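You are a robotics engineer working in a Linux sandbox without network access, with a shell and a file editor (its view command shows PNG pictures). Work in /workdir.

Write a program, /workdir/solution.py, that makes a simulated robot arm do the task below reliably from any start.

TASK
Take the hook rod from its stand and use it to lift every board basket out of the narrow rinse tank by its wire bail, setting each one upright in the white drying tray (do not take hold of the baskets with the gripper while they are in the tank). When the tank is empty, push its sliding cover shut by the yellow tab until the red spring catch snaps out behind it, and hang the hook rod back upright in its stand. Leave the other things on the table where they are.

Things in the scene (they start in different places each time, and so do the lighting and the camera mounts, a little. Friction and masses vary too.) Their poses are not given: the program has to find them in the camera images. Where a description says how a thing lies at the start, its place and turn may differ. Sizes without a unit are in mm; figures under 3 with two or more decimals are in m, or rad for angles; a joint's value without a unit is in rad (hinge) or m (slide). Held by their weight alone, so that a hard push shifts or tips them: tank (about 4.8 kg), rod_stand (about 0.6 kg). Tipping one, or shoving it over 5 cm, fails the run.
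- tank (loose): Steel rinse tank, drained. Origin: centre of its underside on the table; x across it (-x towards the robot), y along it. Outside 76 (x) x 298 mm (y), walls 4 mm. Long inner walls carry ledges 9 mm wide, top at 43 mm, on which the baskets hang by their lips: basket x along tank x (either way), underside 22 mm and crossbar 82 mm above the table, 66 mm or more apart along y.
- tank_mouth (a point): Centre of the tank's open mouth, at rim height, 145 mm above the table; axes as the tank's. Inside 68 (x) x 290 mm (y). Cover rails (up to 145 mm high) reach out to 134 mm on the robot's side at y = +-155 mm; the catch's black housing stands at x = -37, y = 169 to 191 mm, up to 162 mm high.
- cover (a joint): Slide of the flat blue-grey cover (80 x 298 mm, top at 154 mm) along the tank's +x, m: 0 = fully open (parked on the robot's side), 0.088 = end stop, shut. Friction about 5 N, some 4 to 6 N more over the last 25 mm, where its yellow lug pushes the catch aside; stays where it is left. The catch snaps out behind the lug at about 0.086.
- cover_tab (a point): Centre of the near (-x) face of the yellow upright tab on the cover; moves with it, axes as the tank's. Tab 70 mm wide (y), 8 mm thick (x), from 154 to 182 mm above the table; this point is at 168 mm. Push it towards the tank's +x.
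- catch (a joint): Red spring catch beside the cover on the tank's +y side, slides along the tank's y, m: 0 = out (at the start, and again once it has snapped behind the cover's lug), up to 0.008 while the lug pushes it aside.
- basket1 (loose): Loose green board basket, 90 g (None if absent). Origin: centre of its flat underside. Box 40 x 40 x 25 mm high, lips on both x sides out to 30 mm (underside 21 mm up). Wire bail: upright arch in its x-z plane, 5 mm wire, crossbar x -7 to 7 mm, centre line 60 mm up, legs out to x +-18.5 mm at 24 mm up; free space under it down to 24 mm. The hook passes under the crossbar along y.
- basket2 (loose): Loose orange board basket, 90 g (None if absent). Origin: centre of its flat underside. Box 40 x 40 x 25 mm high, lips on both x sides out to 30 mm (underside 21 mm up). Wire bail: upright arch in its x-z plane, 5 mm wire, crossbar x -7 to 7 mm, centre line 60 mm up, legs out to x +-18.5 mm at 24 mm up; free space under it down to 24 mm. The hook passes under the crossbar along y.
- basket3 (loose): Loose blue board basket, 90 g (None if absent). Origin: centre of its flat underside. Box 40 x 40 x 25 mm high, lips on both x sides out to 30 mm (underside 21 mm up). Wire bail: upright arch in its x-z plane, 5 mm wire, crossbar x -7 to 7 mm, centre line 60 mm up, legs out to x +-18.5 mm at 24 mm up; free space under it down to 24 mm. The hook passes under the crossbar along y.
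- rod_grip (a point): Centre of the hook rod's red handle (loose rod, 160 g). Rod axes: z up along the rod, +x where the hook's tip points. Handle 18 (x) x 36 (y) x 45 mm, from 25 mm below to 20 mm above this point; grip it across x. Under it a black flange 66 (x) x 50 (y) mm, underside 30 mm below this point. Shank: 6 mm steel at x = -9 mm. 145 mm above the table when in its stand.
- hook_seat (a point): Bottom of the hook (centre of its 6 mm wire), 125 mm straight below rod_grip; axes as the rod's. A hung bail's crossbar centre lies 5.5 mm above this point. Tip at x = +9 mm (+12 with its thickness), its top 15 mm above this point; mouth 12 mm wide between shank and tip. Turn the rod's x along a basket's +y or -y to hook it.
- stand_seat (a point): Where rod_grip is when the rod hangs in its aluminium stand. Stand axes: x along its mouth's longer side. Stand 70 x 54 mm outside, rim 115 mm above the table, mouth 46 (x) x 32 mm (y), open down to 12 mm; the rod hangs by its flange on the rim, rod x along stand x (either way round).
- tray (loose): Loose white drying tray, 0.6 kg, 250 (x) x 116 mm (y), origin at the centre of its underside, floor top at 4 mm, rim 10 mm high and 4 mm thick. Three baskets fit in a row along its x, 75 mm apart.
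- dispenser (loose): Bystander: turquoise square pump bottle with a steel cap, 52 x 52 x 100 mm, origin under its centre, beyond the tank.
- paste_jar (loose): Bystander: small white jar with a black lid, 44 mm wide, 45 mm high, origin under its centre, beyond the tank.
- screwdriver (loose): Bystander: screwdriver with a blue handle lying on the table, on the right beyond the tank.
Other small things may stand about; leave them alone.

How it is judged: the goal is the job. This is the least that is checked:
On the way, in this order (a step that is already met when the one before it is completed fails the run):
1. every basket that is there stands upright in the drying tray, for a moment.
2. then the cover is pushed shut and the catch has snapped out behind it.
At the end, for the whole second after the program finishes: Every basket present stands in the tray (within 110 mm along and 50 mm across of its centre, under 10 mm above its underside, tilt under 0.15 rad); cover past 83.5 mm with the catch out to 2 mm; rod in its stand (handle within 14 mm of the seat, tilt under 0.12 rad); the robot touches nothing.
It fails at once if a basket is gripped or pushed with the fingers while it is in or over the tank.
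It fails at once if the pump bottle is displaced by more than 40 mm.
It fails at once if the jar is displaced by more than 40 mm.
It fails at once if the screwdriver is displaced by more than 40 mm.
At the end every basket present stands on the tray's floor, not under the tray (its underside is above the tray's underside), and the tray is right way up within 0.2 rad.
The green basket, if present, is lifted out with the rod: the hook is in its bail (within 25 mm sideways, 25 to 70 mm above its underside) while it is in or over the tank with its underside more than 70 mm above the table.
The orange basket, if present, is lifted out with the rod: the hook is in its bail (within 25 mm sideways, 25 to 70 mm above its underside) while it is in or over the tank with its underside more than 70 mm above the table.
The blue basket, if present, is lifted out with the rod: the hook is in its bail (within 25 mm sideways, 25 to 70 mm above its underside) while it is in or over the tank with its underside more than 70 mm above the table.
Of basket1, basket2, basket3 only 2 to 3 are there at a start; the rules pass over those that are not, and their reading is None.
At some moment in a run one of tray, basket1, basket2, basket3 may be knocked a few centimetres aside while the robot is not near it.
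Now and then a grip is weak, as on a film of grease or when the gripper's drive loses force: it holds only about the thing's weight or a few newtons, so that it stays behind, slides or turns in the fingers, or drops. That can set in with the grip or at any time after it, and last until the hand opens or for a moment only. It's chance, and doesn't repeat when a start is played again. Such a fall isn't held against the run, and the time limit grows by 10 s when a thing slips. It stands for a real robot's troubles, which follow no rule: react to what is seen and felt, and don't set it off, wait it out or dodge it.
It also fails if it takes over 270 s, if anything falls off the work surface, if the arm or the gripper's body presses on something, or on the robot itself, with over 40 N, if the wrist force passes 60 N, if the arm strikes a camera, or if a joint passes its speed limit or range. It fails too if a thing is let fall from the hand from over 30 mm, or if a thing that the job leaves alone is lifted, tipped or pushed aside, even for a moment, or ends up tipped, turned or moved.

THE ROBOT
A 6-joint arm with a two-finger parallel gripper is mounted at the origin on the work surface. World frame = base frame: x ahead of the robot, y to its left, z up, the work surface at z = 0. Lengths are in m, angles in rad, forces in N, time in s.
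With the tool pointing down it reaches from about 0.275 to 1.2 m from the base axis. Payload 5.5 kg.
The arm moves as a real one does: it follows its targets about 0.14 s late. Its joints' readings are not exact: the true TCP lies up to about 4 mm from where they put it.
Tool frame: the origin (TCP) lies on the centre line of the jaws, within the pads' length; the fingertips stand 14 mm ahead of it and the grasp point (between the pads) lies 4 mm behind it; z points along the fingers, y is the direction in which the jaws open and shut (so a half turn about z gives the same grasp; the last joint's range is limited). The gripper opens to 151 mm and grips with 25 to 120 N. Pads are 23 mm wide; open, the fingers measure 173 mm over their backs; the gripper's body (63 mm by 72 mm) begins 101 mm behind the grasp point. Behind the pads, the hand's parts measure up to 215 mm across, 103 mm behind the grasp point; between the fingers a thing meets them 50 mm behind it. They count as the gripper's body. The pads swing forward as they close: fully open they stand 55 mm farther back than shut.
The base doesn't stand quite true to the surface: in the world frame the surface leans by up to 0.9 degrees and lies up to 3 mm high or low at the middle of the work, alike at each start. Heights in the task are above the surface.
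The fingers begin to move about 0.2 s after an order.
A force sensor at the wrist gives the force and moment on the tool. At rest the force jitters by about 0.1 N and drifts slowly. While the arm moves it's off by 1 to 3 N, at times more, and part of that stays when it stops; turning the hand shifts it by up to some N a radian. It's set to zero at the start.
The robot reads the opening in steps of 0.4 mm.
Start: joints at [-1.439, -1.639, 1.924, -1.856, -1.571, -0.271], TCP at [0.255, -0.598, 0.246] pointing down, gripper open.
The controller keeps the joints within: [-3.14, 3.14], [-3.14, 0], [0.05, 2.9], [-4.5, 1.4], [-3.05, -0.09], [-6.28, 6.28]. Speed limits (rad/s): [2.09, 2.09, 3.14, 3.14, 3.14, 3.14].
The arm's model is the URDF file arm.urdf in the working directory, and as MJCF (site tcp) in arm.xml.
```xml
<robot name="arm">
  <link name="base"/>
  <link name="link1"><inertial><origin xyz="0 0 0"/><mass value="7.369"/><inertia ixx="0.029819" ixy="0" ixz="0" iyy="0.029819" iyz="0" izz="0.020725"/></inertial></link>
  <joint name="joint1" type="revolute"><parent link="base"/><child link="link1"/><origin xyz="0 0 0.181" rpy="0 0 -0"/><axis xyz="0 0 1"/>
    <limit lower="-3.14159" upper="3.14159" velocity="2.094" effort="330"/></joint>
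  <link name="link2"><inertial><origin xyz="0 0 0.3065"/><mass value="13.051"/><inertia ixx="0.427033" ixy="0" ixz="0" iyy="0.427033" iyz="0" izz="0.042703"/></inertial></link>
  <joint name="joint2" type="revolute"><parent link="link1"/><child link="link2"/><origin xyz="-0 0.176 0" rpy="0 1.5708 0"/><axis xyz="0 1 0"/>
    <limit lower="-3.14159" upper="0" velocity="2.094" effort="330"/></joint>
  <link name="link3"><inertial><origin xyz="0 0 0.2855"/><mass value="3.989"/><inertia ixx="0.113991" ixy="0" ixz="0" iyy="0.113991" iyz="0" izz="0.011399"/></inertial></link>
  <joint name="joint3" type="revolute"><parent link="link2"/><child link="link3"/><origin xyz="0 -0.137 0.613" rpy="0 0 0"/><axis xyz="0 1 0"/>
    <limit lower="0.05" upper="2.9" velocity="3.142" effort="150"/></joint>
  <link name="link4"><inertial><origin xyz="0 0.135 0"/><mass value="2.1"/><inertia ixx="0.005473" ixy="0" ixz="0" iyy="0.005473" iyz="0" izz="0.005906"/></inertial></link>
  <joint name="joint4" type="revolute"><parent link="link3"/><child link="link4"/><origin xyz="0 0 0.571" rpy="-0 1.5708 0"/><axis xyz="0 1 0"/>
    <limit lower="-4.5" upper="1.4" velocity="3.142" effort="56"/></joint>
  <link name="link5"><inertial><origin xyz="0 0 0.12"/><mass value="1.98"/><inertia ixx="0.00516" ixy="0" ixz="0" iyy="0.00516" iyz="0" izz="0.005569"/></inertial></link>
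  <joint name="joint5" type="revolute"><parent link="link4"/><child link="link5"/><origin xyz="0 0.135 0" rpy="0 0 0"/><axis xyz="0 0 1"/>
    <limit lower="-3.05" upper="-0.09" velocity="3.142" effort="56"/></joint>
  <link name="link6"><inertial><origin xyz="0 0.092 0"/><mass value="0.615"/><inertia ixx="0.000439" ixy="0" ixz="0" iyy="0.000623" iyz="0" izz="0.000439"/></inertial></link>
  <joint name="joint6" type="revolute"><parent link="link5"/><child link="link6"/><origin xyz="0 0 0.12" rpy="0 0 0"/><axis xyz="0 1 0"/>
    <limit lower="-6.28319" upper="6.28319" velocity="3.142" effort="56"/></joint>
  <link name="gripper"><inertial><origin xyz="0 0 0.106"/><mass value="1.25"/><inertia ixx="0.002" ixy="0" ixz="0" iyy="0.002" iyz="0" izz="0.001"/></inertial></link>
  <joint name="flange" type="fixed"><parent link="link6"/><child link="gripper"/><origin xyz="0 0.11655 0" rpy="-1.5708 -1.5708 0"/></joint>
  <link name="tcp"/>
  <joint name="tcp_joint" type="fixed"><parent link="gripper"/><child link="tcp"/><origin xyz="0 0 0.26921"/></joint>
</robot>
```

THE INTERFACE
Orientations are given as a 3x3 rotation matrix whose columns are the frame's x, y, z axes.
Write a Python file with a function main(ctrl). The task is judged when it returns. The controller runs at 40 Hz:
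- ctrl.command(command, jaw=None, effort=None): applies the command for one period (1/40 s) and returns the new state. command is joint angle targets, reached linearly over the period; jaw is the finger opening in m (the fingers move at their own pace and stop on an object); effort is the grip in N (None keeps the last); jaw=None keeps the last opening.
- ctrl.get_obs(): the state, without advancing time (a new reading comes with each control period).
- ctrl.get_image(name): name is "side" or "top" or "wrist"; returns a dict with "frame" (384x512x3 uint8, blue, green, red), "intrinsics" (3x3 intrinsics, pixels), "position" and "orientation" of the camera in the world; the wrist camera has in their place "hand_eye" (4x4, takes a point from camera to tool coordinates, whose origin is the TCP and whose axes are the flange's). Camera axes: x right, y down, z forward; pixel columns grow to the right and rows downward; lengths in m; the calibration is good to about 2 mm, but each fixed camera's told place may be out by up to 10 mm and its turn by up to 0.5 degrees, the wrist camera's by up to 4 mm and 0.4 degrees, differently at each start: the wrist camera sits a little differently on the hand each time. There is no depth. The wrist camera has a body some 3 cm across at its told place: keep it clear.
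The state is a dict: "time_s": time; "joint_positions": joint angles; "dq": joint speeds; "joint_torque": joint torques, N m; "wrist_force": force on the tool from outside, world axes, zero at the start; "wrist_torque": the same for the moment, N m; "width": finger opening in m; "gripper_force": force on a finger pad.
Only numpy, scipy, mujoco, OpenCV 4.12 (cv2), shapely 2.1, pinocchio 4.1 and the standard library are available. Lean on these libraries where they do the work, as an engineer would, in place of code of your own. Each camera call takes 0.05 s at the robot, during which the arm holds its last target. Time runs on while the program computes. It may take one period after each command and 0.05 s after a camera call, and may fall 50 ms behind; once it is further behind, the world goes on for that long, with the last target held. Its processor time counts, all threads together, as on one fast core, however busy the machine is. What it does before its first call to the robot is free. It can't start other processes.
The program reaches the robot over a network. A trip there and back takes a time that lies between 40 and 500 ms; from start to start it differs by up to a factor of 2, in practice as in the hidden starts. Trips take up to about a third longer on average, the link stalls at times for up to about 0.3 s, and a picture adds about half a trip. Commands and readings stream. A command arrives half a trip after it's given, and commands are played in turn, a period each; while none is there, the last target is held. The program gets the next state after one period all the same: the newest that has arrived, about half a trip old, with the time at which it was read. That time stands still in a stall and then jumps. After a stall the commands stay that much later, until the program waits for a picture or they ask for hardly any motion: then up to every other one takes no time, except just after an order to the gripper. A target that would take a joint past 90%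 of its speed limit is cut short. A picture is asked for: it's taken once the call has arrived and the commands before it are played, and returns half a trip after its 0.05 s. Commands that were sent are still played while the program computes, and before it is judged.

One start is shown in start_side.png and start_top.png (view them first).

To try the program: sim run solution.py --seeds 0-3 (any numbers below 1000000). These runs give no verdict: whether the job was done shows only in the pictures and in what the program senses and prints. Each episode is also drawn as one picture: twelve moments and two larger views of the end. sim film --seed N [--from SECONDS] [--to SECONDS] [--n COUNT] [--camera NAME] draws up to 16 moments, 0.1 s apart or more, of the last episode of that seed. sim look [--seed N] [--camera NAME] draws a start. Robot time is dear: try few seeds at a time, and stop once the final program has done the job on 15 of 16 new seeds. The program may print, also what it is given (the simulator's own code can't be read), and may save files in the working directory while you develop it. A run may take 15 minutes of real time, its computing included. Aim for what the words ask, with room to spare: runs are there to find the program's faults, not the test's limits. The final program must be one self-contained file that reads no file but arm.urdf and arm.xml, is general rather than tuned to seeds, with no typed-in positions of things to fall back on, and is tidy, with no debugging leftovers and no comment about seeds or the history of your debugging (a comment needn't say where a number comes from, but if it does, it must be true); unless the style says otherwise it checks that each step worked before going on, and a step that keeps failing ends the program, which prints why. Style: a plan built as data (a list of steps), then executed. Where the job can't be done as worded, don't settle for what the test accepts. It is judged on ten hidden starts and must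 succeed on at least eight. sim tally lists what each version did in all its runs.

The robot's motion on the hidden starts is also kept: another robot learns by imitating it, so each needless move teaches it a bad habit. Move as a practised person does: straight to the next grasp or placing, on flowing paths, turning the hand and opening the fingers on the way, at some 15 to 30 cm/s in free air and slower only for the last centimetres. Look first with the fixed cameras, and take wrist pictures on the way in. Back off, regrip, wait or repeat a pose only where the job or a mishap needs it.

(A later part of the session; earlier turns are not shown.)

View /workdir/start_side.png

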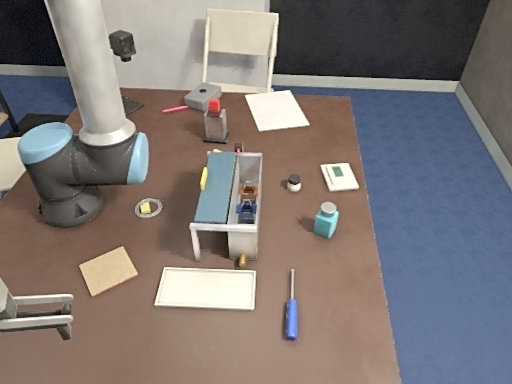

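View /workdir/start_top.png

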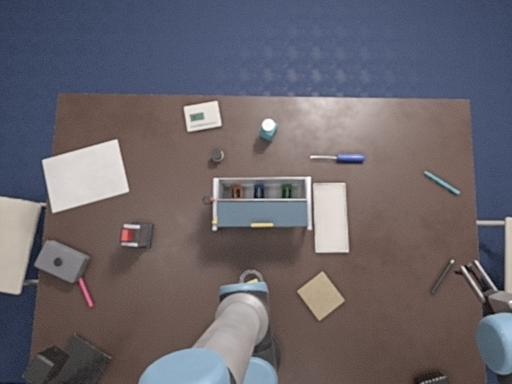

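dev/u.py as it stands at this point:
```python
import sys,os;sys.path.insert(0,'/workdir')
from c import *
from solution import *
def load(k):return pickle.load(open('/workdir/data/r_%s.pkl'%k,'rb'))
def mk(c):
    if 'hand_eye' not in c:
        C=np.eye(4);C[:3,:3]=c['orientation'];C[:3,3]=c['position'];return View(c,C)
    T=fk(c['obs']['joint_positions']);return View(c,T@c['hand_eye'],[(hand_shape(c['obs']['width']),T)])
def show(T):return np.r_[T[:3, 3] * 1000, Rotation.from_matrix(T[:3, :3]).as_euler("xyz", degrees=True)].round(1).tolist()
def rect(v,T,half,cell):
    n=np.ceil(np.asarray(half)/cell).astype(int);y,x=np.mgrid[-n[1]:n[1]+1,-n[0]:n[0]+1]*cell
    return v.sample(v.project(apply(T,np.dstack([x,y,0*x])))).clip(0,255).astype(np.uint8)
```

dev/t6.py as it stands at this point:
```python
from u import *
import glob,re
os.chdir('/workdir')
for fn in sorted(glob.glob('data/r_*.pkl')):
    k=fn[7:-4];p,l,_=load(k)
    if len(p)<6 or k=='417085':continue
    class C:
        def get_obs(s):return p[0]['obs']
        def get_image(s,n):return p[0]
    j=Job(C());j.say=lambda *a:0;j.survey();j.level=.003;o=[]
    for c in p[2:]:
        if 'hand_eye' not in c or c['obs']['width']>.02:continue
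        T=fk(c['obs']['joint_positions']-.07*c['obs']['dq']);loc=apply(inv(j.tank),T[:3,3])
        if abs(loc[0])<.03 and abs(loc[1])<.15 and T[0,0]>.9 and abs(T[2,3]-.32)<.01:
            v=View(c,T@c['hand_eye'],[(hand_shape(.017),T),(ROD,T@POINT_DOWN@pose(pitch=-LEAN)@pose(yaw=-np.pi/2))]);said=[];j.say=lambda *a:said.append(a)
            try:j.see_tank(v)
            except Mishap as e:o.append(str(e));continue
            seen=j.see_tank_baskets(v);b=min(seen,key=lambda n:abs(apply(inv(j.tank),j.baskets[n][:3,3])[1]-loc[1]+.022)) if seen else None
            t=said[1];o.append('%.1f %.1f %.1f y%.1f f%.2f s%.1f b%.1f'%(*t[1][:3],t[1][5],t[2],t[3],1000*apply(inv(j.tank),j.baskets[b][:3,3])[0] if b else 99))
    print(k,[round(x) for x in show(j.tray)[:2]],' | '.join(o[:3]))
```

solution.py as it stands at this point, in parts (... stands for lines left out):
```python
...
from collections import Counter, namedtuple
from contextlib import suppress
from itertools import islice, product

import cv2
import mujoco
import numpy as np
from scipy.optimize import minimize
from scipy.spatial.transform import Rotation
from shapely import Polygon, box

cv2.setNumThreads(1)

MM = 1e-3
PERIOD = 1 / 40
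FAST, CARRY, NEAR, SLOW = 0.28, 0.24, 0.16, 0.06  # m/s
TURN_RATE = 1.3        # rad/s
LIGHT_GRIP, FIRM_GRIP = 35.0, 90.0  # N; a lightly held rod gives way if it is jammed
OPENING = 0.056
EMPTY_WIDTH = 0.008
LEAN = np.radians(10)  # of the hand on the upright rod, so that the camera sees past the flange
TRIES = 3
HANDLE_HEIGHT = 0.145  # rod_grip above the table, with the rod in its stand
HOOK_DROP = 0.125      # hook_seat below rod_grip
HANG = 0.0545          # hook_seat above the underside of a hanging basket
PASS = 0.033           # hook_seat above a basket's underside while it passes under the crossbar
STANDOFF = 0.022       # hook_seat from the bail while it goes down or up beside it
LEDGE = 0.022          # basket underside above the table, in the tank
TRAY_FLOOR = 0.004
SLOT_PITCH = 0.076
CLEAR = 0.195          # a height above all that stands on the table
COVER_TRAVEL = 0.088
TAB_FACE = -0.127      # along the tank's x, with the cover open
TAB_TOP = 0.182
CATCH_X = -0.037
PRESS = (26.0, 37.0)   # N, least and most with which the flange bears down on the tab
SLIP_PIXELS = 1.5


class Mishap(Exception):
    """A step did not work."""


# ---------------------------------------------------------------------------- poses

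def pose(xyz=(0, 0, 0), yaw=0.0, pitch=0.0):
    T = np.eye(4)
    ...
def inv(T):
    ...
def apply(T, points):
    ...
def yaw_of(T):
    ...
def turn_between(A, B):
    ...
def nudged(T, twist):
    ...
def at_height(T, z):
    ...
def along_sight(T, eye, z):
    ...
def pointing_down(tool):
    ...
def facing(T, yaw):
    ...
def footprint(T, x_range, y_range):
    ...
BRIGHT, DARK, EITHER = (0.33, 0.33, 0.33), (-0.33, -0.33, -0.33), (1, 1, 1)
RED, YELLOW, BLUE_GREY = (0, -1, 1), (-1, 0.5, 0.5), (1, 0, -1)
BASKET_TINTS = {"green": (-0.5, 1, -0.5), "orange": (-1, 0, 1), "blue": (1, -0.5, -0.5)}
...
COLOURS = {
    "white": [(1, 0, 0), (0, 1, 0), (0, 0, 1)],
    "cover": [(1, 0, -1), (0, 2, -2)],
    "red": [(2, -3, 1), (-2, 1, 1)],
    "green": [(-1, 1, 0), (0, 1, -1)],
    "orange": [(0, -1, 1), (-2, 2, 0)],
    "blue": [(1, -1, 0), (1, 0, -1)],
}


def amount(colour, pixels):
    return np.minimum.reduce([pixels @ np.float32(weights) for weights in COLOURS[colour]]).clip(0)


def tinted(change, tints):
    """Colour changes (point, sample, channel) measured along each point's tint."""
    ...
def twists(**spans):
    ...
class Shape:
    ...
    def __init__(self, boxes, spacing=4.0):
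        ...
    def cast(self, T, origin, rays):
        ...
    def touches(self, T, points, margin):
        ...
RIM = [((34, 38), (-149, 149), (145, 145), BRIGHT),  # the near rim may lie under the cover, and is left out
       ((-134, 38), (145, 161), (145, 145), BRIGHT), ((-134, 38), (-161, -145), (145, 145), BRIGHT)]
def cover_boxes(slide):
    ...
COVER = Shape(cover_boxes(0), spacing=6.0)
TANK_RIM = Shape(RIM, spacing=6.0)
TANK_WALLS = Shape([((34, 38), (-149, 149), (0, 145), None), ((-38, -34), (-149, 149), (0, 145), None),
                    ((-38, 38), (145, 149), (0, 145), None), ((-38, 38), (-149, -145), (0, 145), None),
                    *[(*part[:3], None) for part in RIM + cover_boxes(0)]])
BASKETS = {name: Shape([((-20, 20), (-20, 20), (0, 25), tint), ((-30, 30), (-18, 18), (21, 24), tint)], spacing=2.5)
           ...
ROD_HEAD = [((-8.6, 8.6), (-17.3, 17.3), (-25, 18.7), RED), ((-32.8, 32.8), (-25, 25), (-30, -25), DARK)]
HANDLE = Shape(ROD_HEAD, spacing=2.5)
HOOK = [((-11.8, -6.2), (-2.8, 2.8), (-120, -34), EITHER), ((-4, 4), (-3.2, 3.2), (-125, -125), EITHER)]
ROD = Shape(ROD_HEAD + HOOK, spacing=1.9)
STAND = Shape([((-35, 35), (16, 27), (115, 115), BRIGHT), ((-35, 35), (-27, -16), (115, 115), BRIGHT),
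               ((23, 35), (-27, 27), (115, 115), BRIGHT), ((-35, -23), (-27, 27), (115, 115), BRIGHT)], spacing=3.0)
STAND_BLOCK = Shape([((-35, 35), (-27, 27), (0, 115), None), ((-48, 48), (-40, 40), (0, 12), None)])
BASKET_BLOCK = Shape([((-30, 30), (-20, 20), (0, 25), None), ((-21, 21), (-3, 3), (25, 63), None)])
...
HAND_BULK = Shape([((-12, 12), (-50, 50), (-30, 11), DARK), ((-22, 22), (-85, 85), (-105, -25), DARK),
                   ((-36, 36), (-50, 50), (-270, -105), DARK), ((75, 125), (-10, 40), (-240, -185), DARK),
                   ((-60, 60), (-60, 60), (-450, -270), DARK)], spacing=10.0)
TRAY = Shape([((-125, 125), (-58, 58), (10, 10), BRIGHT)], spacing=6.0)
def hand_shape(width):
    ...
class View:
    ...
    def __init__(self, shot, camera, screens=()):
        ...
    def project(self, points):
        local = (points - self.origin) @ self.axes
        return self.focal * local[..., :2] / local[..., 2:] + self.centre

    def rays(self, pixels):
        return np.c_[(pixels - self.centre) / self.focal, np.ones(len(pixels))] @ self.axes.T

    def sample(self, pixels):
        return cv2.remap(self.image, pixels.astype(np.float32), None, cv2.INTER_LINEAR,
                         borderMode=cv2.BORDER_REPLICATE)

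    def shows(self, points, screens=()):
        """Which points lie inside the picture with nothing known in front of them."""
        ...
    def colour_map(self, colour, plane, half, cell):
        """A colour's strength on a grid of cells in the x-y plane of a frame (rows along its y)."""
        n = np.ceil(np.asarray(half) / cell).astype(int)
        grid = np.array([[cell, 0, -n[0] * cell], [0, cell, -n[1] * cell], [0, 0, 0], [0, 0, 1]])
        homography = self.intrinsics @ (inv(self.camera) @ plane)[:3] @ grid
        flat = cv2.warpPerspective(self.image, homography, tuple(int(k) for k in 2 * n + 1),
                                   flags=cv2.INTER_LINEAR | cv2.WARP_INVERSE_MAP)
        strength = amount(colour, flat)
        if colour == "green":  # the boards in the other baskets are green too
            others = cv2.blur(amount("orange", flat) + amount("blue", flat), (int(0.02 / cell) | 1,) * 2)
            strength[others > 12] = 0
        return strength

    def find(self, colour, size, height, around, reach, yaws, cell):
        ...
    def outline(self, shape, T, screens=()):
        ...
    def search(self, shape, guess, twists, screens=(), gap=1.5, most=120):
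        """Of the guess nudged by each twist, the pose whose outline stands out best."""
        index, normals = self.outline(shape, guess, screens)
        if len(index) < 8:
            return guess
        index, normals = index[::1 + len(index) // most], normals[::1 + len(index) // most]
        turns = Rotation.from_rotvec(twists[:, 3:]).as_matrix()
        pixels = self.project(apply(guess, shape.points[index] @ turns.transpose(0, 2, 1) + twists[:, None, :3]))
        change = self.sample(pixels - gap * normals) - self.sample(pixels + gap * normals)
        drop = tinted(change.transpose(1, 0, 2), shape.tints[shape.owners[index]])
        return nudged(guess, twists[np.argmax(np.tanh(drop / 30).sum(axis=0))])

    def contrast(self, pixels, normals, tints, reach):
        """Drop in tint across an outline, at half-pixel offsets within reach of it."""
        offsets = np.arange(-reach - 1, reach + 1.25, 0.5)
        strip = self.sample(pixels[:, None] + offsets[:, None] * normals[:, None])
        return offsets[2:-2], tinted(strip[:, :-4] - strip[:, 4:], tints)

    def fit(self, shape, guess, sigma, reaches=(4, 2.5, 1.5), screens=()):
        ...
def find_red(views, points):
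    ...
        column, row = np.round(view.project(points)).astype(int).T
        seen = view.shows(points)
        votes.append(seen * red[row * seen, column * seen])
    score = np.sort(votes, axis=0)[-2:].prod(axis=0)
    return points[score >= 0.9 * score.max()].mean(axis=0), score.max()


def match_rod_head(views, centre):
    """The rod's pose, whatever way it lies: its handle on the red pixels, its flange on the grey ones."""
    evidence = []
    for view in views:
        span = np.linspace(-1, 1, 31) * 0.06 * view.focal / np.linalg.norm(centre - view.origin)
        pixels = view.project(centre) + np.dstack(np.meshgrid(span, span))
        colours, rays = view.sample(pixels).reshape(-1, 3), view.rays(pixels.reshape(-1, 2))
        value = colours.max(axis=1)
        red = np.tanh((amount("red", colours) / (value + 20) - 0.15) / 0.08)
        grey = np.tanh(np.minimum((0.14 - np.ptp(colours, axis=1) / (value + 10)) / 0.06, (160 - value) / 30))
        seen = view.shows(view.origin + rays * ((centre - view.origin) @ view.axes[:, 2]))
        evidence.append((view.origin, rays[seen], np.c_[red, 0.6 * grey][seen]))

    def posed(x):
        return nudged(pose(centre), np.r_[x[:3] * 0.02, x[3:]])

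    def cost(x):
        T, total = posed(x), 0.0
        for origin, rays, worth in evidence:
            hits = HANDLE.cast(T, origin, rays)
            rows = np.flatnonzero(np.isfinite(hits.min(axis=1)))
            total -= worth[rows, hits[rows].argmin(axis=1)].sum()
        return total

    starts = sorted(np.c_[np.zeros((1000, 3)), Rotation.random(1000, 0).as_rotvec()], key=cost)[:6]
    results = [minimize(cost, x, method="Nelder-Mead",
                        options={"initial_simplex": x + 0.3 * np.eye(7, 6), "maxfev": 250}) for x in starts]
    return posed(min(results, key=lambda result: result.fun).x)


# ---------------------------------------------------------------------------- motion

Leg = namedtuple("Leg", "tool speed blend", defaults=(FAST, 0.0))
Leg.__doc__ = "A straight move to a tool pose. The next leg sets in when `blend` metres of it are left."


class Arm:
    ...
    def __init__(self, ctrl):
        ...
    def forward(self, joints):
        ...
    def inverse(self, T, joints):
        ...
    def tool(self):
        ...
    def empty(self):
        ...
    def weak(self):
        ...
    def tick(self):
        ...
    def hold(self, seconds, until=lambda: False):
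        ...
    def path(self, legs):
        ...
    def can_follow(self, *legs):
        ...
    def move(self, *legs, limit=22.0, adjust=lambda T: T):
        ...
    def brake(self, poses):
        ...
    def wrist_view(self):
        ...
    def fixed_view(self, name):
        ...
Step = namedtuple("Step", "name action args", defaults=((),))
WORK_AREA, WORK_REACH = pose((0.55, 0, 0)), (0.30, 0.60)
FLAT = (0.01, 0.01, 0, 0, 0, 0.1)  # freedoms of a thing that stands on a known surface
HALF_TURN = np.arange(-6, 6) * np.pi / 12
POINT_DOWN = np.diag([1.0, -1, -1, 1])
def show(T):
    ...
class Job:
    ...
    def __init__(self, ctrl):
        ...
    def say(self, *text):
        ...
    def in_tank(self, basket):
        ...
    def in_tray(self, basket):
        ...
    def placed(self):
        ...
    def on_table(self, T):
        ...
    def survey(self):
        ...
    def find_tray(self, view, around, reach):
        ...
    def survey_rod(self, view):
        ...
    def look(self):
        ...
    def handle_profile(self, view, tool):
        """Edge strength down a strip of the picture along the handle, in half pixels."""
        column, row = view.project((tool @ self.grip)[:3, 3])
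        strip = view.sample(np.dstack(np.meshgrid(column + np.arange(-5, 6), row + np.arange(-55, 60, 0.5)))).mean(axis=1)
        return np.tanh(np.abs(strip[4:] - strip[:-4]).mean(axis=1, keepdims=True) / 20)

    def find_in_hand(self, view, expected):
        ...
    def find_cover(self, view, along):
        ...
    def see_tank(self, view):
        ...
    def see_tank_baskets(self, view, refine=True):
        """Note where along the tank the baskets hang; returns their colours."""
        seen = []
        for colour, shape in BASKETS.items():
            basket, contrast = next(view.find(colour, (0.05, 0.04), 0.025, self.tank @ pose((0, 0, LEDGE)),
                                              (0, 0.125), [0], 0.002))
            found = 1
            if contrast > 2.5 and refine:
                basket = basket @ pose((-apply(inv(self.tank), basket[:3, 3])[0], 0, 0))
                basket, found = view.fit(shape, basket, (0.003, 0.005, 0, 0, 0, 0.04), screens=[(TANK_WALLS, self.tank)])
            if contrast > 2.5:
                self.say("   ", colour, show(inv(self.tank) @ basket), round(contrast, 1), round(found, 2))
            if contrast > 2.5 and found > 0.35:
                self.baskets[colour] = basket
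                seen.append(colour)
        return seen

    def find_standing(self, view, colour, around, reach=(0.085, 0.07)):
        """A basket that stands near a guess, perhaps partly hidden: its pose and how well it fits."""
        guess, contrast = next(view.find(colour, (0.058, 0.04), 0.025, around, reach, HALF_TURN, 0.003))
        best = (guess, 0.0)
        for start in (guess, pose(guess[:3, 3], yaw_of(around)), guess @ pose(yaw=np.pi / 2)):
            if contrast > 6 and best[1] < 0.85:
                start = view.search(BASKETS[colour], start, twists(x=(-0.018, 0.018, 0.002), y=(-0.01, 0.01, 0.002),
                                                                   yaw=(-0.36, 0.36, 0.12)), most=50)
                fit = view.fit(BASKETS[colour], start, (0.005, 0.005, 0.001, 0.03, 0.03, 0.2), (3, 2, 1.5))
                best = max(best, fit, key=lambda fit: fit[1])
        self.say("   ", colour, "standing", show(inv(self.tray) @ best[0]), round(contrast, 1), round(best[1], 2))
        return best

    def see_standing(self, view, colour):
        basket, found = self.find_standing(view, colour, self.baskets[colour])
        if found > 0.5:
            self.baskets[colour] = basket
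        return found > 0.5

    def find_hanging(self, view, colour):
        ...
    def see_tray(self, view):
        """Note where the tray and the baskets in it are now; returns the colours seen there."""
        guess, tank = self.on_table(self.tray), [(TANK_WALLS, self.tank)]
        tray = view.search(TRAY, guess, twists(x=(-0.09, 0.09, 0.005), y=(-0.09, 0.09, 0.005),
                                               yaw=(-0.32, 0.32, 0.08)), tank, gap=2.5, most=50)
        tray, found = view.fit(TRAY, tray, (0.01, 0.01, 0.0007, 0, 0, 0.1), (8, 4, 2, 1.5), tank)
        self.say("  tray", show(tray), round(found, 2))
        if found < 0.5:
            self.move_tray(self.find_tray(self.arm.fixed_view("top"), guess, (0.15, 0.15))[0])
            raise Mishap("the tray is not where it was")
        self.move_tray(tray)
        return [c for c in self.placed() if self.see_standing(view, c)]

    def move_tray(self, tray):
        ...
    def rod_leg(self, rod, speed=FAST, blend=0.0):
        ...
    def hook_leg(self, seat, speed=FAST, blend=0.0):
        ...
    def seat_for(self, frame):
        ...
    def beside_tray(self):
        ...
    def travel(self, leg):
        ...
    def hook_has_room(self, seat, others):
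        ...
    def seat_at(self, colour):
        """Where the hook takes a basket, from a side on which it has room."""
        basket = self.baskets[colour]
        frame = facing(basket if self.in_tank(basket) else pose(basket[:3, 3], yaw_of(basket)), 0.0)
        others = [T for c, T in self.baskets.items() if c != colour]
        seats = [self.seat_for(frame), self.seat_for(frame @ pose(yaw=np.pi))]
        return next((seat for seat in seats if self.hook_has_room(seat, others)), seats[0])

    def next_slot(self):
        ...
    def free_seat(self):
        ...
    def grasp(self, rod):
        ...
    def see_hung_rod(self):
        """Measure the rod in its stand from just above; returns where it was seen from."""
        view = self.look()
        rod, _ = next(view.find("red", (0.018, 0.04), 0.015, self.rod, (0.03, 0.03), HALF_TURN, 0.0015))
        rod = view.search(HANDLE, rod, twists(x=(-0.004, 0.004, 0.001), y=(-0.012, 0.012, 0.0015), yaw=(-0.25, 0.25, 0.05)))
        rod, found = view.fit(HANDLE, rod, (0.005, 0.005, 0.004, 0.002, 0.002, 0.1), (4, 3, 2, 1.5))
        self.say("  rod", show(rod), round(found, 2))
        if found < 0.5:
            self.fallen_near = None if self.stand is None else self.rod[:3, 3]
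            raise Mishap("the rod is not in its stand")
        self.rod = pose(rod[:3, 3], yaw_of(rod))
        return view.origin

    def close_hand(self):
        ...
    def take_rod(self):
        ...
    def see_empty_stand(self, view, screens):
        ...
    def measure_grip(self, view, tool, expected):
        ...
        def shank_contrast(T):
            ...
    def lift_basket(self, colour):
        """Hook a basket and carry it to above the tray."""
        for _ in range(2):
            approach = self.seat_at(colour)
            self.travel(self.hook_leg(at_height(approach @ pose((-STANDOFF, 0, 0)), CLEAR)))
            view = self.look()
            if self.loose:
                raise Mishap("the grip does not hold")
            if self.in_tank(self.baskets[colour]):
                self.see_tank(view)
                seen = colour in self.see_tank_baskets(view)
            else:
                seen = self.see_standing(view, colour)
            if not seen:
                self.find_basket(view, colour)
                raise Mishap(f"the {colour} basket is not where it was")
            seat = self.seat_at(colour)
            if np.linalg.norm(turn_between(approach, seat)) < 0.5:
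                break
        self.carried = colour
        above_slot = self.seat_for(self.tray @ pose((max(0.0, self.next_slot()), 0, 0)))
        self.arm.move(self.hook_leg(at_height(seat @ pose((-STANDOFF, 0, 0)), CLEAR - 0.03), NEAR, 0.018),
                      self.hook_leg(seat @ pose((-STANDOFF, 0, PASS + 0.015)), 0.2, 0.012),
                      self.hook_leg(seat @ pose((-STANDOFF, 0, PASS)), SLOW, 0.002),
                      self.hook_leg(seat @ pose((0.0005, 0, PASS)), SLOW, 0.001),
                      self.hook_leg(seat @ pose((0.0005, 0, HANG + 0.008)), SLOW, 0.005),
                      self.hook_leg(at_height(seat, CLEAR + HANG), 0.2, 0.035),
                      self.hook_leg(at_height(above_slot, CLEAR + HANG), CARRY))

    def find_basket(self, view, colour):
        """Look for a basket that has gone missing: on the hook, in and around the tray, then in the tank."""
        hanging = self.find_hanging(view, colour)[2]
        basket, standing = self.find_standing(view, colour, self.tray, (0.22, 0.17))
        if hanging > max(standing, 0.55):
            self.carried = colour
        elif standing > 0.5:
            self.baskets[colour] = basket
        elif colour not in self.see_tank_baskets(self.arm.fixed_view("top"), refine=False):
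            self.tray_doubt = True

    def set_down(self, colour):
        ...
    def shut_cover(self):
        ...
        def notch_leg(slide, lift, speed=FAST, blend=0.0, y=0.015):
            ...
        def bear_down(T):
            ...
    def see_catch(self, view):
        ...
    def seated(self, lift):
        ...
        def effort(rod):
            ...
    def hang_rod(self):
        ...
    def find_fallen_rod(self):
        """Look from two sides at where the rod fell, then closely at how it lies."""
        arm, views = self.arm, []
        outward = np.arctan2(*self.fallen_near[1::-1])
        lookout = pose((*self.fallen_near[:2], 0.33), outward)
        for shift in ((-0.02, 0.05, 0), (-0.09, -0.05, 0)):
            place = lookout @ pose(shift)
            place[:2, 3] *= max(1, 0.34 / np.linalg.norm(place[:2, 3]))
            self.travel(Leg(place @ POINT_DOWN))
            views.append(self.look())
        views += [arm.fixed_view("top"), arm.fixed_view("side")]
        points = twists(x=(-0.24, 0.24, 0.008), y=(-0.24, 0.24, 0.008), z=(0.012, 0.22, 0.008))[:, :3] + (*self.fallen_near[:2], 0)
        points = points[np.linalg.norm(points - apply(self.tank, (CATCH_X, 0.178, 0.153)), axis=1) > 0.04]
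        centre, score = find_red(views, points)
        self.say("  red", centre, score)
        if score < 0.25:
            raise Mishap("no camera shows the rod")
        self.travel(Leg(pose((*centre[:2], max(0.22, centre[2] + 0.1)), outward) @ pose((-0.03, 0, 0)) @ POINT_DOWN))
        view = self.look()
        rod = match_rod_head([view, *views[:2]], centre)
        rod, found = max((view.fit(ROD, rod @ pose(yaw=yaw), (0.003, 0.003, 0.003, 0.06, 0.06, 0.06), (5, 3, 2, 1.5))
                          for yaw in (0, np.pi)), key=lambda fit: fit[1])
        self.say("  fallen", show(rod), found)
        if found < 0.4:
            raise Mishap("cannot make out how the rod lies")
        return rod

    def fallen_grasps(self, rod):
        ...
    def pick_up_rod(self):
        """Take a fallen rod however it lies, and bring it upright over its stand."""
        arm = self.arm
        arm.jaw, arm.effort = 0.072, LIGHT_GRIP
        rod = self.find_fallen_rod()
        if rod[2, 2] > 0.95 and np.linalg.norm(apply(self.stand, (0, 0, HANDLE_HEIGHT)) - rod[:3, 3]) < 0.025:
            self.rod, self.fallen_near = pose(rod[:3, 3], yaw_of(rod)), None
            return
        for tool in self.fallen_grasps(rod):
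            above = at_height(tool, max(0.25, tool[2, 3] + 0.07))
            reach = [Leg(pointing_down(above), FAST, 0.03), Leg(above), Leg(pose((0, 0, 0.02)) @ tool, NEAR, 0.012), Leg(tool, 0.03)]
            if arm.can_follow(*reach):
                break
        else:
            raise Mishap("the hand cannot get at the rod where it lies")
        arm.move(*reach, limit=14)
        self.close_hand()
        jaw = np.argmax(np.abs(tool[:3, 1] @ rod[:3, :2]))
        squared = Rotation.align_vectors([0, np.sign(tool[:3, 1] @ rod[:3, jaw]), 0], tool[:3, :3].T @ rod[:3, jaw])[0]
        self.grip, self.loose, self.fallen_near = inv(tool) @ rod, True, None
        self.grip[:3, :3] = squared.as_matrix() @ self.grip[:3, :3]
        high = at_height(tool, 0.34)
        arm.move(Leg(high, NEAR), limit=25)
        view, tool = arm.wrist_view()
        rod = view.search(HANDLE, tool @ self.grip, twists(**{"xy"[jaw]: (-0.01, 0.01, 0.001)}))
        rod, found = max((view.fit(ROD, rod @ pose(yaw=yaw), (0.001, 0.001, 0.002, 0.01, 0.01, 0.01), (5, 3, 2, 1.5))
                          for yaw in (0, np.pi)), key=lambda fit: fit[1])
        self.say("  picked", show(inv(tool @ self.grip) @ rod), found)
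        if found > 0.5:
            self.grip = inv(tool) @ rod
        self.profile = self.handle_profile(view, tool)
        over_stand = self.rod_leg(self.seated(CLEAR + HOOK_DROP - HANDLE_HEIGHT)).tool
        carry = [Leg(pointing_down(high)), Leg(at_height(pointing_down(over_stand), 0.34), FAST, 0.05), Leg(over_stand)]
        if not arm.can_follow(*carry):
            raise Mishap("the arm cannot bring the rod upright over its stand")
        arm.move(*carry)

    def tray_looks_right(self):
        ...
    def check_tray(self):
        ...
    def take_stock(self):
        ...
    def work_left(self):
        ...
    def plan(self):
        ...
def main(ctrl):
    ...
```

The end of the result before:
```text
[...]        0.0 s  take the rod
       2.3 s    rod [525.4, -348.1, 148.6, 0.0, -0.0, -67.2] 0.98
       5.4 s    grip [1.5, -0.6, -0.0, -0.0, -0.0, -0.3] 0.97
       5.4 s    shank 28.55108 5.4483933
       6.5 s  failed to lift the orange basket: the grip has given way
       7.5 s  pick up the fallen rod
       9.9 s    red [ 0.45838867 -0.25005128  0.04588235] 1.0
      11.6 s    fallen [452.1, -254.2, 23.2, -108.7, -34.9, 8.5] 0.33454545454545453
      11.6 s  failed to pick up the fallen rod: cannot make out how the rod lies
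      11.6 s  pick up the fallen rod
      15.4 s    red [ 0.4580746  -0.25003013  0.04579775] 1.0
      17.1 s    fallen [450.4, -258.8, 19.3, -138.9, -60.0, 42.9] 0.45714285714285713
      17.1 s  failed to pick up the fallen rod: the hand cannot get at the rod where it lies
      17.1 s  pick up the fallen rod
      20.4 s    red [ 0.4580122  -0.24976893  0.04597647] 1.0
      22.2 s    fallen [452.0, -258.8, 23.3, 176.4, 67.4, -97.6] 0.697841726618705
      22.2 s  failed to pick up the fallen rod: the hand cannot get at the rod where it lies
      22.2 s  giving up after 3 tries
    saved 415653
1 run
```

```bash
cd /workdir/dev; python -c "
from u import *
p=load(397239)[0];q=load(415653)[0];w=[c for c in q if 'hand_eye' in c]
print([(i,round(c['obs']['time_s'],1)) for i,c in enumerate(p)])
z=lambda c,x,y,w,h:cv2.resize(c['frame'][y:y+h,x:x+w],(500,400),interpolation=cv2.INTER_CUBIC)
T=lambda t:min(p,key=lambda c:abs(c['obs']['time_s']-t))
cv2.imwrite('../m.png',np.vstack([np.hstack([z(T(21.7),190,70,125,100),z(T(27.7),190,70,125,100),z(T(37.7),170,80,125,100)]),np.hstack([z(w[2],60,0,400,320),z(w[3],60,0,400,320),z(w[4],120,30,250,200)])]))"
```

View /workdir/m.png

```text
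[(0, 0.1), (1, 4.4), (2, 7.4), (3, 10.3), (4, 16.0), (5, 20.1), (6, 20.4), (7, 21.7), (8, 26.2), (9, 26.5), (10, 27.7), (11, 32.1), (12, 36.1), (13, 37.7), (14, 38.0), (15, 38.2), (16, 39.0), (17, 39.2), (18, 39.4), (19, 39.9), (20, 40.2)]
```

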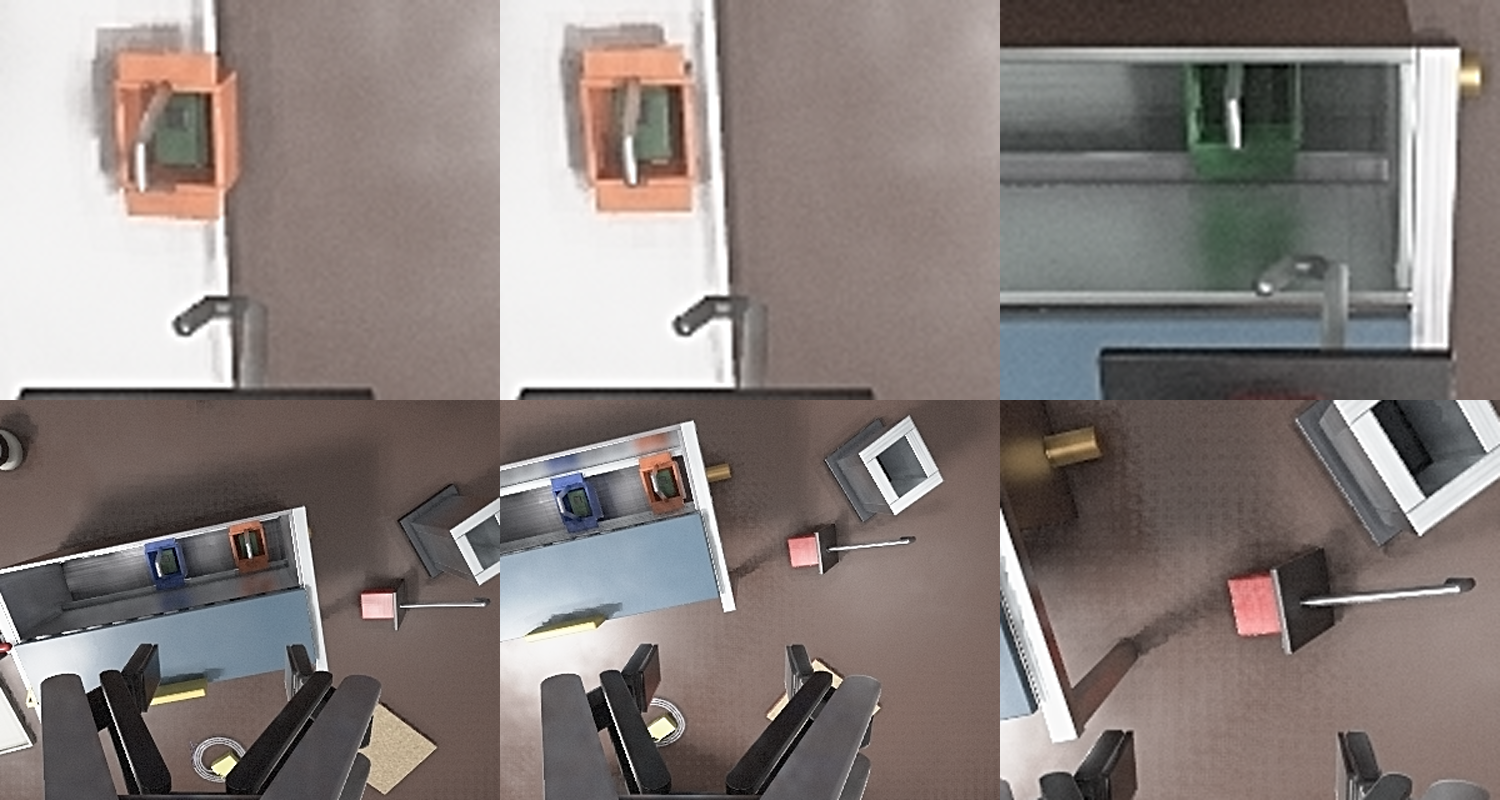

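```bash
cd /workdir; python - <<'E'
s=open('solution.py').read()
def rep(a,b):
    global s
    assert s.count(a)>=1,a
    s=s.replace(a,b)
def between(a,b,new):
    global s
    i=s.index(a);j=s.index(b,i);s=s[:i]+new+s[j:]
rep('''        return offsets[2:-2], tinted(strip[:, :-4] - strip[:, 4:], tints)''','''        shade = np.clip(130 / (strip.mean(axis=(1, 2)) + 10), 1, 2.5)[:, None]
        return offsets[2:-2], shade * tinted(strip[:, :-4] - strip[:, 4:], tints)''')
rep('''            strength[others > 12] = 0
''','''            strength[others > 12] = 0
        if colour in BASKETS:  # they may hang in deep shade
            strength *= np.clip(150 / (flat.max(axis=2) + 20), 0.7, 2)
''')
between("            found = 1\n","                self.baskets[colour] = basket\n                seen",'''            if contrast > 2:
                self.say("   ", colour, round(contrast, 1))
            if contrast > PRESENT:
                basket = self.tank @ pose((0, (inv(self.tank) @ basket)[1, 3], LEDGE))
                if refine:
                    basket, found = view.fit(shape, basket, (0.0015, 0.005, 0, 0, 0, 0.03), screens=[(TANK_WALLS, self.tank)])
                    self.say("   ", colour, show(inv(self.tank) @ basket), round(found, 2))
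''')
rep("SLIP_PIXELS = 1.5\n","SLIP_PIXELS = 1.5\nPRESENT = 4.0          # colour contrast from which a basket counts as being in the tank\n")
rep('''        frame = facing(basket if self.in_tank(basket) else pose(basket[:3, 3], yaw_of(basket)), 0.0)
''','''        frame = facing(pose(apply(basket, (0, 0, 0.06)) - (0, 0, 0.06), yaw_of(basket)), 0.0)  # upright under its crossbar
''')
rep("(0.005, 0.005, 0.001, 0.03, 0.03, 0.2), (3, 2, 1.5))\n                best","(0.005, 0.005, 0.002, 0.06, 0.06, 0.2), (3, 2, 1.5, 1.5))\n                best")
rep('''        self.carried = colour
        above_slot''','''        self.carried = colour
        past = 0.0005 if self.in_tank(seat) else 0.004  # a basket that may stand askew is felt for with the shank
        above_slot''')
rep("pose((0.0005, 0, PASS))","pose((past, 0, PASS))");rep("pose((0.0005, 0, HANG + 0.008))","pose((past, 0, HANG + 0.008))")
between("def match_rod_head","# ---------------------------------------------------------------------------- motion",'''def match_rod(views, centre):
    """Likely poses of the rod, however it lies: its handle on red pixels, its flange and shank on grey ones."""
    shank = np.array([[-0.009, 0, z] for z in np.linspace(-0.06, -0.12, 10)])
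    evidence = []
    for view in views:
        value = view.image.max(axis=2)
        red = np.tanh((amount("red", view.image) / (value + 20) - 0.15) / 0.08)
        grey = np.tanh((0.14 - np.ptp(view.image, axis=2) / (value + 10)) / 0.06)
        worth = np.dstack([red, 0.6 * np.minimum(grey, np.tanh((160 - value) / 30)), cv2.GaussianBlur(grey, None, 2)])
        span = np.linspace(-1, 1, 31) * 0.06 * view.focal / np.linalg.norm(centre - view.origin)
        pixels = view.project(centre) + np.dstack(np.meshgrid(span, span))
        rays = view.rays(pixels.reshape(-1, 2))
        seen = view.shows(view.origin + rays * ((centre - view.origin) @ view.axes[:, 2]))
        evidence.append((view, rays[seen], sample(worth, pixels).reshape(-1, 3)[seen], worth))

    def posed(x):
        return nudged(pose(centre), np.r_[x[:3] * 0.02, x[3:]])

    def cost(x):
        T, total = posed(x), 0.0
        for view, rays, on_ray, worth in evidence:
            hits = HANDLE.cast(T, view.origin, rays)
            rows = np.flatnonzero(np.isfinite(hits.min(axis=1)))
            total -= on_ray[rows, hits[rows].argmin(axis=1)].sum()
            total -= 2 * sample(worth, view.project(apply(T, shank))[None])[0, :, 2].sum()
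        return total

    starts = sorted(np.c_[np.zeros((1500, 3)), Rotation.random(1500, 0).as_rotvec()], key=cost)[:10]
    return [posed(minimize(cost, x, method="Nelder-Mead",
                           options={"initial_simplex": x + 0.3 * np.eye(7, 6), "maxfev": 250}).x) for x in starts]


''')
between("    def sample(self","    def shows","")
rep("self.sample(","sample(self.image, ");rep("view.sample(","sample(view.image, ")
rep("def amount(colour",'''def sample(image, pixels):
    return cv2.remap(image, pixels.astype(np.float32), None, cv2.INTER_LINEAR, borderMode=cv2.BORDER_REPLICATE)


def amount(colour''')
between("        rod = match_rod_head","        self.say(\"  fallen\"",'''        rod, found = max((view.fit(ROD, rod @ pose(yaw=yaw), (0.003, 0.003, 0.003, 0.06, 0.06, 0.06), (6, 4, 2.5, 1.5))
                          for rod in match_rod([view, *views[:2]], centre) for yaw in (0, np.pi)), key=lambda fit: fit[1])
''')
rep("        if found < 0.4:\n            raise Mishap(\"cannot make","        if found < 0.5:\n            raise Mishap(\"cannot make")
open('solution.py','w').write(s)
E
cd dev; cat > t8.py <<'E'
from u import *
import glob,time
os.chdir('/workdir')
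for k,idx,cen in ((442059,(4,2,3),(.65,-.573,.021)),(445582,(4,2,3),(.643,-.361,.041)),(415653,(4,2,3),(.458,-.25,.046)),(415653,(7,5,6),(.458,-.25,.046))):
    w=[c for c in load(k)[0] if 'hand_eye' in c];vs=[mk(w[i]) for i in idx];t=time.time()
    r=sorted((vs[0].fit(ROD,R@pose(yaw=y),(0.003,0.003,0.003,0.06,0.06,0.06),(6,4,2.5,1.5)) for R in match_rod(vs,np.array(cen)) for y in (0,np.pi)),key=lambda f:-f[1])
    print(k,round(time.time()-t,1),[(show(a),round(b,2)) for a,b in r[:2]])
for fn in sorted(glob.glob('data/r_*.pkl')):
    k=fn[7:-4];p,l,_=load(k)
    if len(p)<6 or k in('417085','442059','445582','415653'):continue
    class C:
        def get_obs(s):return p[0]['obs']
        def get_image(s,n):return p[0]
    j=Job(C());said=[];j.say=lambda *a:said.append(a);j.survey();j.level=.003;o=[' '.join('%s%.0f'%(a[1][0],a[2]) for a in said[:-1])]
    for c in p[2:]:
        if 'hand_eye' not in c or c['obs']['width']>.02:continue
        T=fk(c['obs']['joint_positions']-.07*c['obs']['dq']);loc=apply(inv(j.tank),T[:3,3]);said.clear()
        v=View(c,T@c['hand_eye'],[(hand_shape(.017),T),(ROD,T@POINT_DOWN@pose(pitch=-LEAN)@pose(yaw=-np.pi/2))])
        if abs(loc[0])<.03 and abs(loc[1])<.15 and T[0,0]>.9 and abs(T[2,3]-.32)<.01:
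            j.see_tank(v);said.clear();j.see_tank_baskets(v)
            o.append(' '.join('%s%.0f'%(a[1][0],a[2]) if len(a)==3 else '(%.1f,%.2f)'%(a[2][0],a[3]) for a in said))
        elif -.16<loc[0]<-.09 and abs(loc[1])<.04 and T[1,0]>.9:
            j.tank=j.find_cover(v,(-.016,.016))@pose((-j.slide,0,0));said.clear();j.see_tank_baskets(v,False);o.append('E '+' '.join('%s%.1f'%(a[1][0],a[2]) for a in said))
    print(k,' | '.join(o))
E
python t8.py
```

```text
442059 1.9 [([652.6, -584.6, 25.8, -177.3, 68.4, -26.4], 0.74), ([652.7, -584.5, 25.7, -177.9, 68.4, -26.9], 0.73)]
445582 2.2 [([645.2, -359.9, 31.0, -90.7, 13.4, -24.3], 0.67), ([645.8, -360.5, 37.1, -90.4, 12.4, -24.1], 0.67)]
415653 3.1 [([456.3, -251.1, 47.8, -125.8, -74.8, 28.0], 0.48), ([455.7, -259.7, 26.9, 124.0, 55.0, -135.0], 0.47)]
415653 2.6 [([456.0, -247.1, 43.5, 95.9, 72.3, 176.9], 0.52), ([454.5, -257.3, 42.7, -141.3, -67.5, 43.8], 0.49)]
395186 g14 b13 | g14 (-2.5,0.97) b17 (-1.4,0.98) | g14 (-2.2,0.97) b16 (-1.4,0.98) | b16 (-1.5,0.98) | b16 (-1.3,0.97) | E 
397239 g13 o17 | g8 (-1.0,0.50) o9 (-1.9,0.98) | g9 (-1.5,0.75) | g10 (-1.7,0.82) | g9 (-1.1,0.69) | g9 (-1.2,0.63) | g10 (-1.3,0.77)
407155 g11 o11 b9 | g15 (-1.6,0.97) o10 (-1.0,1.00) b15 (-1.6,0.95) | g16 (-2.0,0.97) o11 (-0.8,0.98) b15 (-1.5,0.95) | o12 (-1.0,0.97) b14 (-1.8,0.94) | o14 (-1.8,1.00) | o14 (-2.1,1.00) | E 
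410231 g10 b10 | g15 (-0.8,0.81) b15 (-1.2,0.91) | g17 (2.2,0.95) b2 | E b2.1
411190 g14 o14 b12 | g11 (-1.5,0.94) o8 (-1.7,0.85) b12 (-1.1,0.95) | g12 (-0.9,0.90) o9 (-1.3,0.98) | o10 (-0.7,0.97) | E 
412597 o15 b13 | o11 (-0.6,1.00) b12 (-1.4,0.96) | b16 (-1.4,0.97) | E 
413696 g15 b11 | g14 (-1.4,0.91) b12 (-2.3,0.91)
417553 g11 o10 b14 | g15 (-1.3,0.95) o9 (-0.4,1.00) b17 (-1.1,1.00) | g13 (-1.8,0.97) o11 (-0.8,1.00) b2 | o11 (-0.6,1.00) b2 | E 
419557 g16 o18 b13 | g15 (-0.5,0.77) o16 (-1.2,0.99) b17 (-0.8,0.98) | g15 (1.9,0.96) b18 (-0.9,0.98) | g17 (1.9,0.94) | E 
422955 g18 o18 b22 | g13 (-0.8,0.94) o10 (-1.0,1.00) b16 (-2.0,0.98) | g14 (-1.2,0.95) b16 (-1.6,0.99) | g15 (-1.1,0.97) | E 
429016 g10 o13 b12 | g13 (-0.5,0.76) o10 (-1.0,0.97) b13 (0.1,0.95) | g13 (-0.3,0.94) b14 (-0.2,0.97) | g14 (-0.7,0.95) | E b2.8
430809 g18 o16 b10 | g13 (-0.3,0.94) o10 (-0.3,1.00) b9 (-0.1,0.80) | g14 (0.3,0.95) b10 (0.5,0.93) | b10 (0.5,0.89) | E 
437754 g17 o16 b17 | g14 (-0.5,0.95) o11 (-0.4,0.99) b11 (-2.0,0.88) | g15 (-0.4,0.97) b13 (-1.9,1.00) | b14 (-1.3,0.92) | E 
441498 g16 b16 | g15 (-1.6,0.95) b13 (-1.0,0.88) | b15 (-1.2,0.98) | E
```

```bash
cd /workdir; python - <<'E'
s=open('solution.py').read()
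def rep(a,b):
    global s
    assert s.count(a)>=1,a
    s=s.replace(a,b)
def between(a,b,new):
    global s
    i=s.index(a);j=s.index(b,i);s=s[:i]+new+s[j:]
rep("PRESENT = 4.0","PRESENT = 5.0")
rep("from scipy.spatial.transform","from scipy.spatial import ConvexHull\nfrom scipy.spatial.transform")
rep('''def match_rod(views, centre):
    """Likely poses of the rod, however it lies: its handle on red pixels, its flange and shank on grey ones."""''','''def resting_poses():
    """The ways the rod can lie on the plane z = 0: on one side of its flange, and on its handle or hook."""
    corners = [corner for span in np.stack([ROD.low, ROD.high], axis=2) for corner in product(*span)]
    for face in np.unique(ConvexHull([*corners, (0.012, 0, -0.112)]).equations.round(3), axis=0):
        if np.abs(face[:2]).min() < 0.05 and abs(face[2]) < 0.6:
            T = pose((0, 0, -face[3]))
            T[:3, :3] = Rotation.align_vectors([0, 0, -1], face[:3])[0].as_matrix()
            yield T


def match_rod(views, centre, floor):
    """Likely poses of a lying rod: its handle on red pixels, its flange and shank on grey ones."""''')
between("    def posed(x):","# ---------------------------------------------------------------------------- motion",'''    def posed(x, rest):
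        middle = along_sight(pose(centre), views[0].origin, floor + rest[2, 3])
        return pose((*middle[:2, 3] + 0.02 * x[:2], floor), x[2]) @ rest

    def cost(x, rest):
        T, total = posed(x, rest), 0.0
        for view, rays, on_ray, worth in evidence:
            hits = HANDLE.cast(T, view.origin, rays)
            rows = np.flatnonzero(np.isfinite(hits.min(axis=1)))
            total -= on_ray[rows, hits[rows].argmin(axis=1)].sum()
            total -= sample(worth, view.project(apply(T, shank))[None])[0, :, 2].sum()
        return total

    results = []
    for rest in resting_poses():
        x = min((np.array([0, 0, yaw]) for yaw in np.arange(24) * np.pi / 12), key=lambda x: cost(x, rest))
        best = minimize(cost, x, rest, "Nelder-Mead", options={"initial_simplex": x + 0.3 * np.eye(4, 3), "maxfev": 70})
        results.append((best.fun, posed(best.x, rest)))
    return [T for _, T in sorted(results, key=lambda result: result[0])[:4]]


''')
between("        self.travel(Leg(pose((*centre[:2], max","        self.say(\"  fallen\"",'''        if np.linalg.norm(centre - apply(self.stand, (0, 0, HANDLE_HEIGHT))) < 0.03:
            return None
        self.travel(Leg(pose((*centre[:2], max(0.22, centre[2] + 0.1)), outward) @ pose((-0.03, 0, 0)) @ POINT_DOWN))
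        view = self.look()
        floor = self.level + (0.154 if centre[2] > 0.15 else TRAY_FLOOR * self.in_tray(pose(centre)))
        rod, found = max((view.fit(ROD, rod @ pose(yaw=yaw), (0.003, 0.003, 0.003, 0.02, 0.02, 0.02), (6, 4, 2.5, 1.5))
                          for rod in match_rod([view, *views[:2]], centre, floor) for yaw in (0, np.pi)),
                         key=lambda fit: fit[1])
''')
rep('''then closely at how it lies."""''','''then closely at how it lies. None if it is in its stand."""''')
between("        if rod[2, 2] > 0.95","        for tool in self.fallen_grasps",'''        if rod is None:
            self.rod, self.fallen_near = self.stand @ pose((0, 0, HANDLE_HEIGHT)), None
            return
''')
open('solution.py','w').write(s)
E
cd dev; sed -i 's/np.array(cen))/np.array(cen),.003)/; s/0.06,0.06,0.06/0.02,0.02,0.02/; /^for fn/,$d' t8.py; python t8.py;  python -c "
from u import *
print([show(T) for T in resting_poses()])"
```

```text
442059 1.1 [([652.6, -583.9, 19.1, -178.4, 66.9, -27.5], 0.75), ([652.6, -584.1, 19.4, -177.6, 66.9, -26.6], 0.73)]
445582 1.0 [([644.6, -360.0, 25.0, -90.0, 2.4, -24.0], 0.66), ([643.3, -363.8, 24.6, -101.2, 2.5, -24.0], 0.61)]
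415653 1.2 [([451.3, -259.8, 17.7, 176.2, 65.6, -98.3], 0.83), ([450.9, -259.9, 18.2, 178.4, 65.7, -95.3], 0.75)]
415653 0.9 [([451.8, -259.8, 19.3, 176.7, 65.8, -97.5], 0.75), ([451.3, -259.8, 16.8, -177.1, -65.5, 82.8], 0.72)]
[[0.0, 0.0, 33.0, 0.0, -90.0, 0.0], [0.0, 0.0, 39.0, 0.0, -76.9, 0.0], [0.0, 0.0, 17.0, 180.0, -61.1, 180.0], [0.0, 0.0, 25.0, 90.0, 0.0, 0.0], [0.0, 0.0, 20.0, 100.0, 0.0, 0.0], [0.0, 0.0, 31.0, 77.1, 0.0, 0.0], [0.0, 0.0, 31.0, -77.1, 0.0, 0.0], [0.0, 0.0, 20.0, -100.0, 0.0, 0.0], [0.0, 0.0, 25.0, -90.0, 0.0, 0.0], [0.0, 0.0, 69.0, 0.0, 58.4, 0.0], [0.0, 0.0, 17.0, 180.0, 61.1, 180.0], [0.0, 0.0, 39.0, 0.0, 75.8, 0.0], [0.0, 0.0, 33.0, -0.0, 90.0, 0.0]]
<sys>:0: UserWarning: Gimbal lock detected. Setting third angle to zero since it is not possible to uniquely determine all angles.
```

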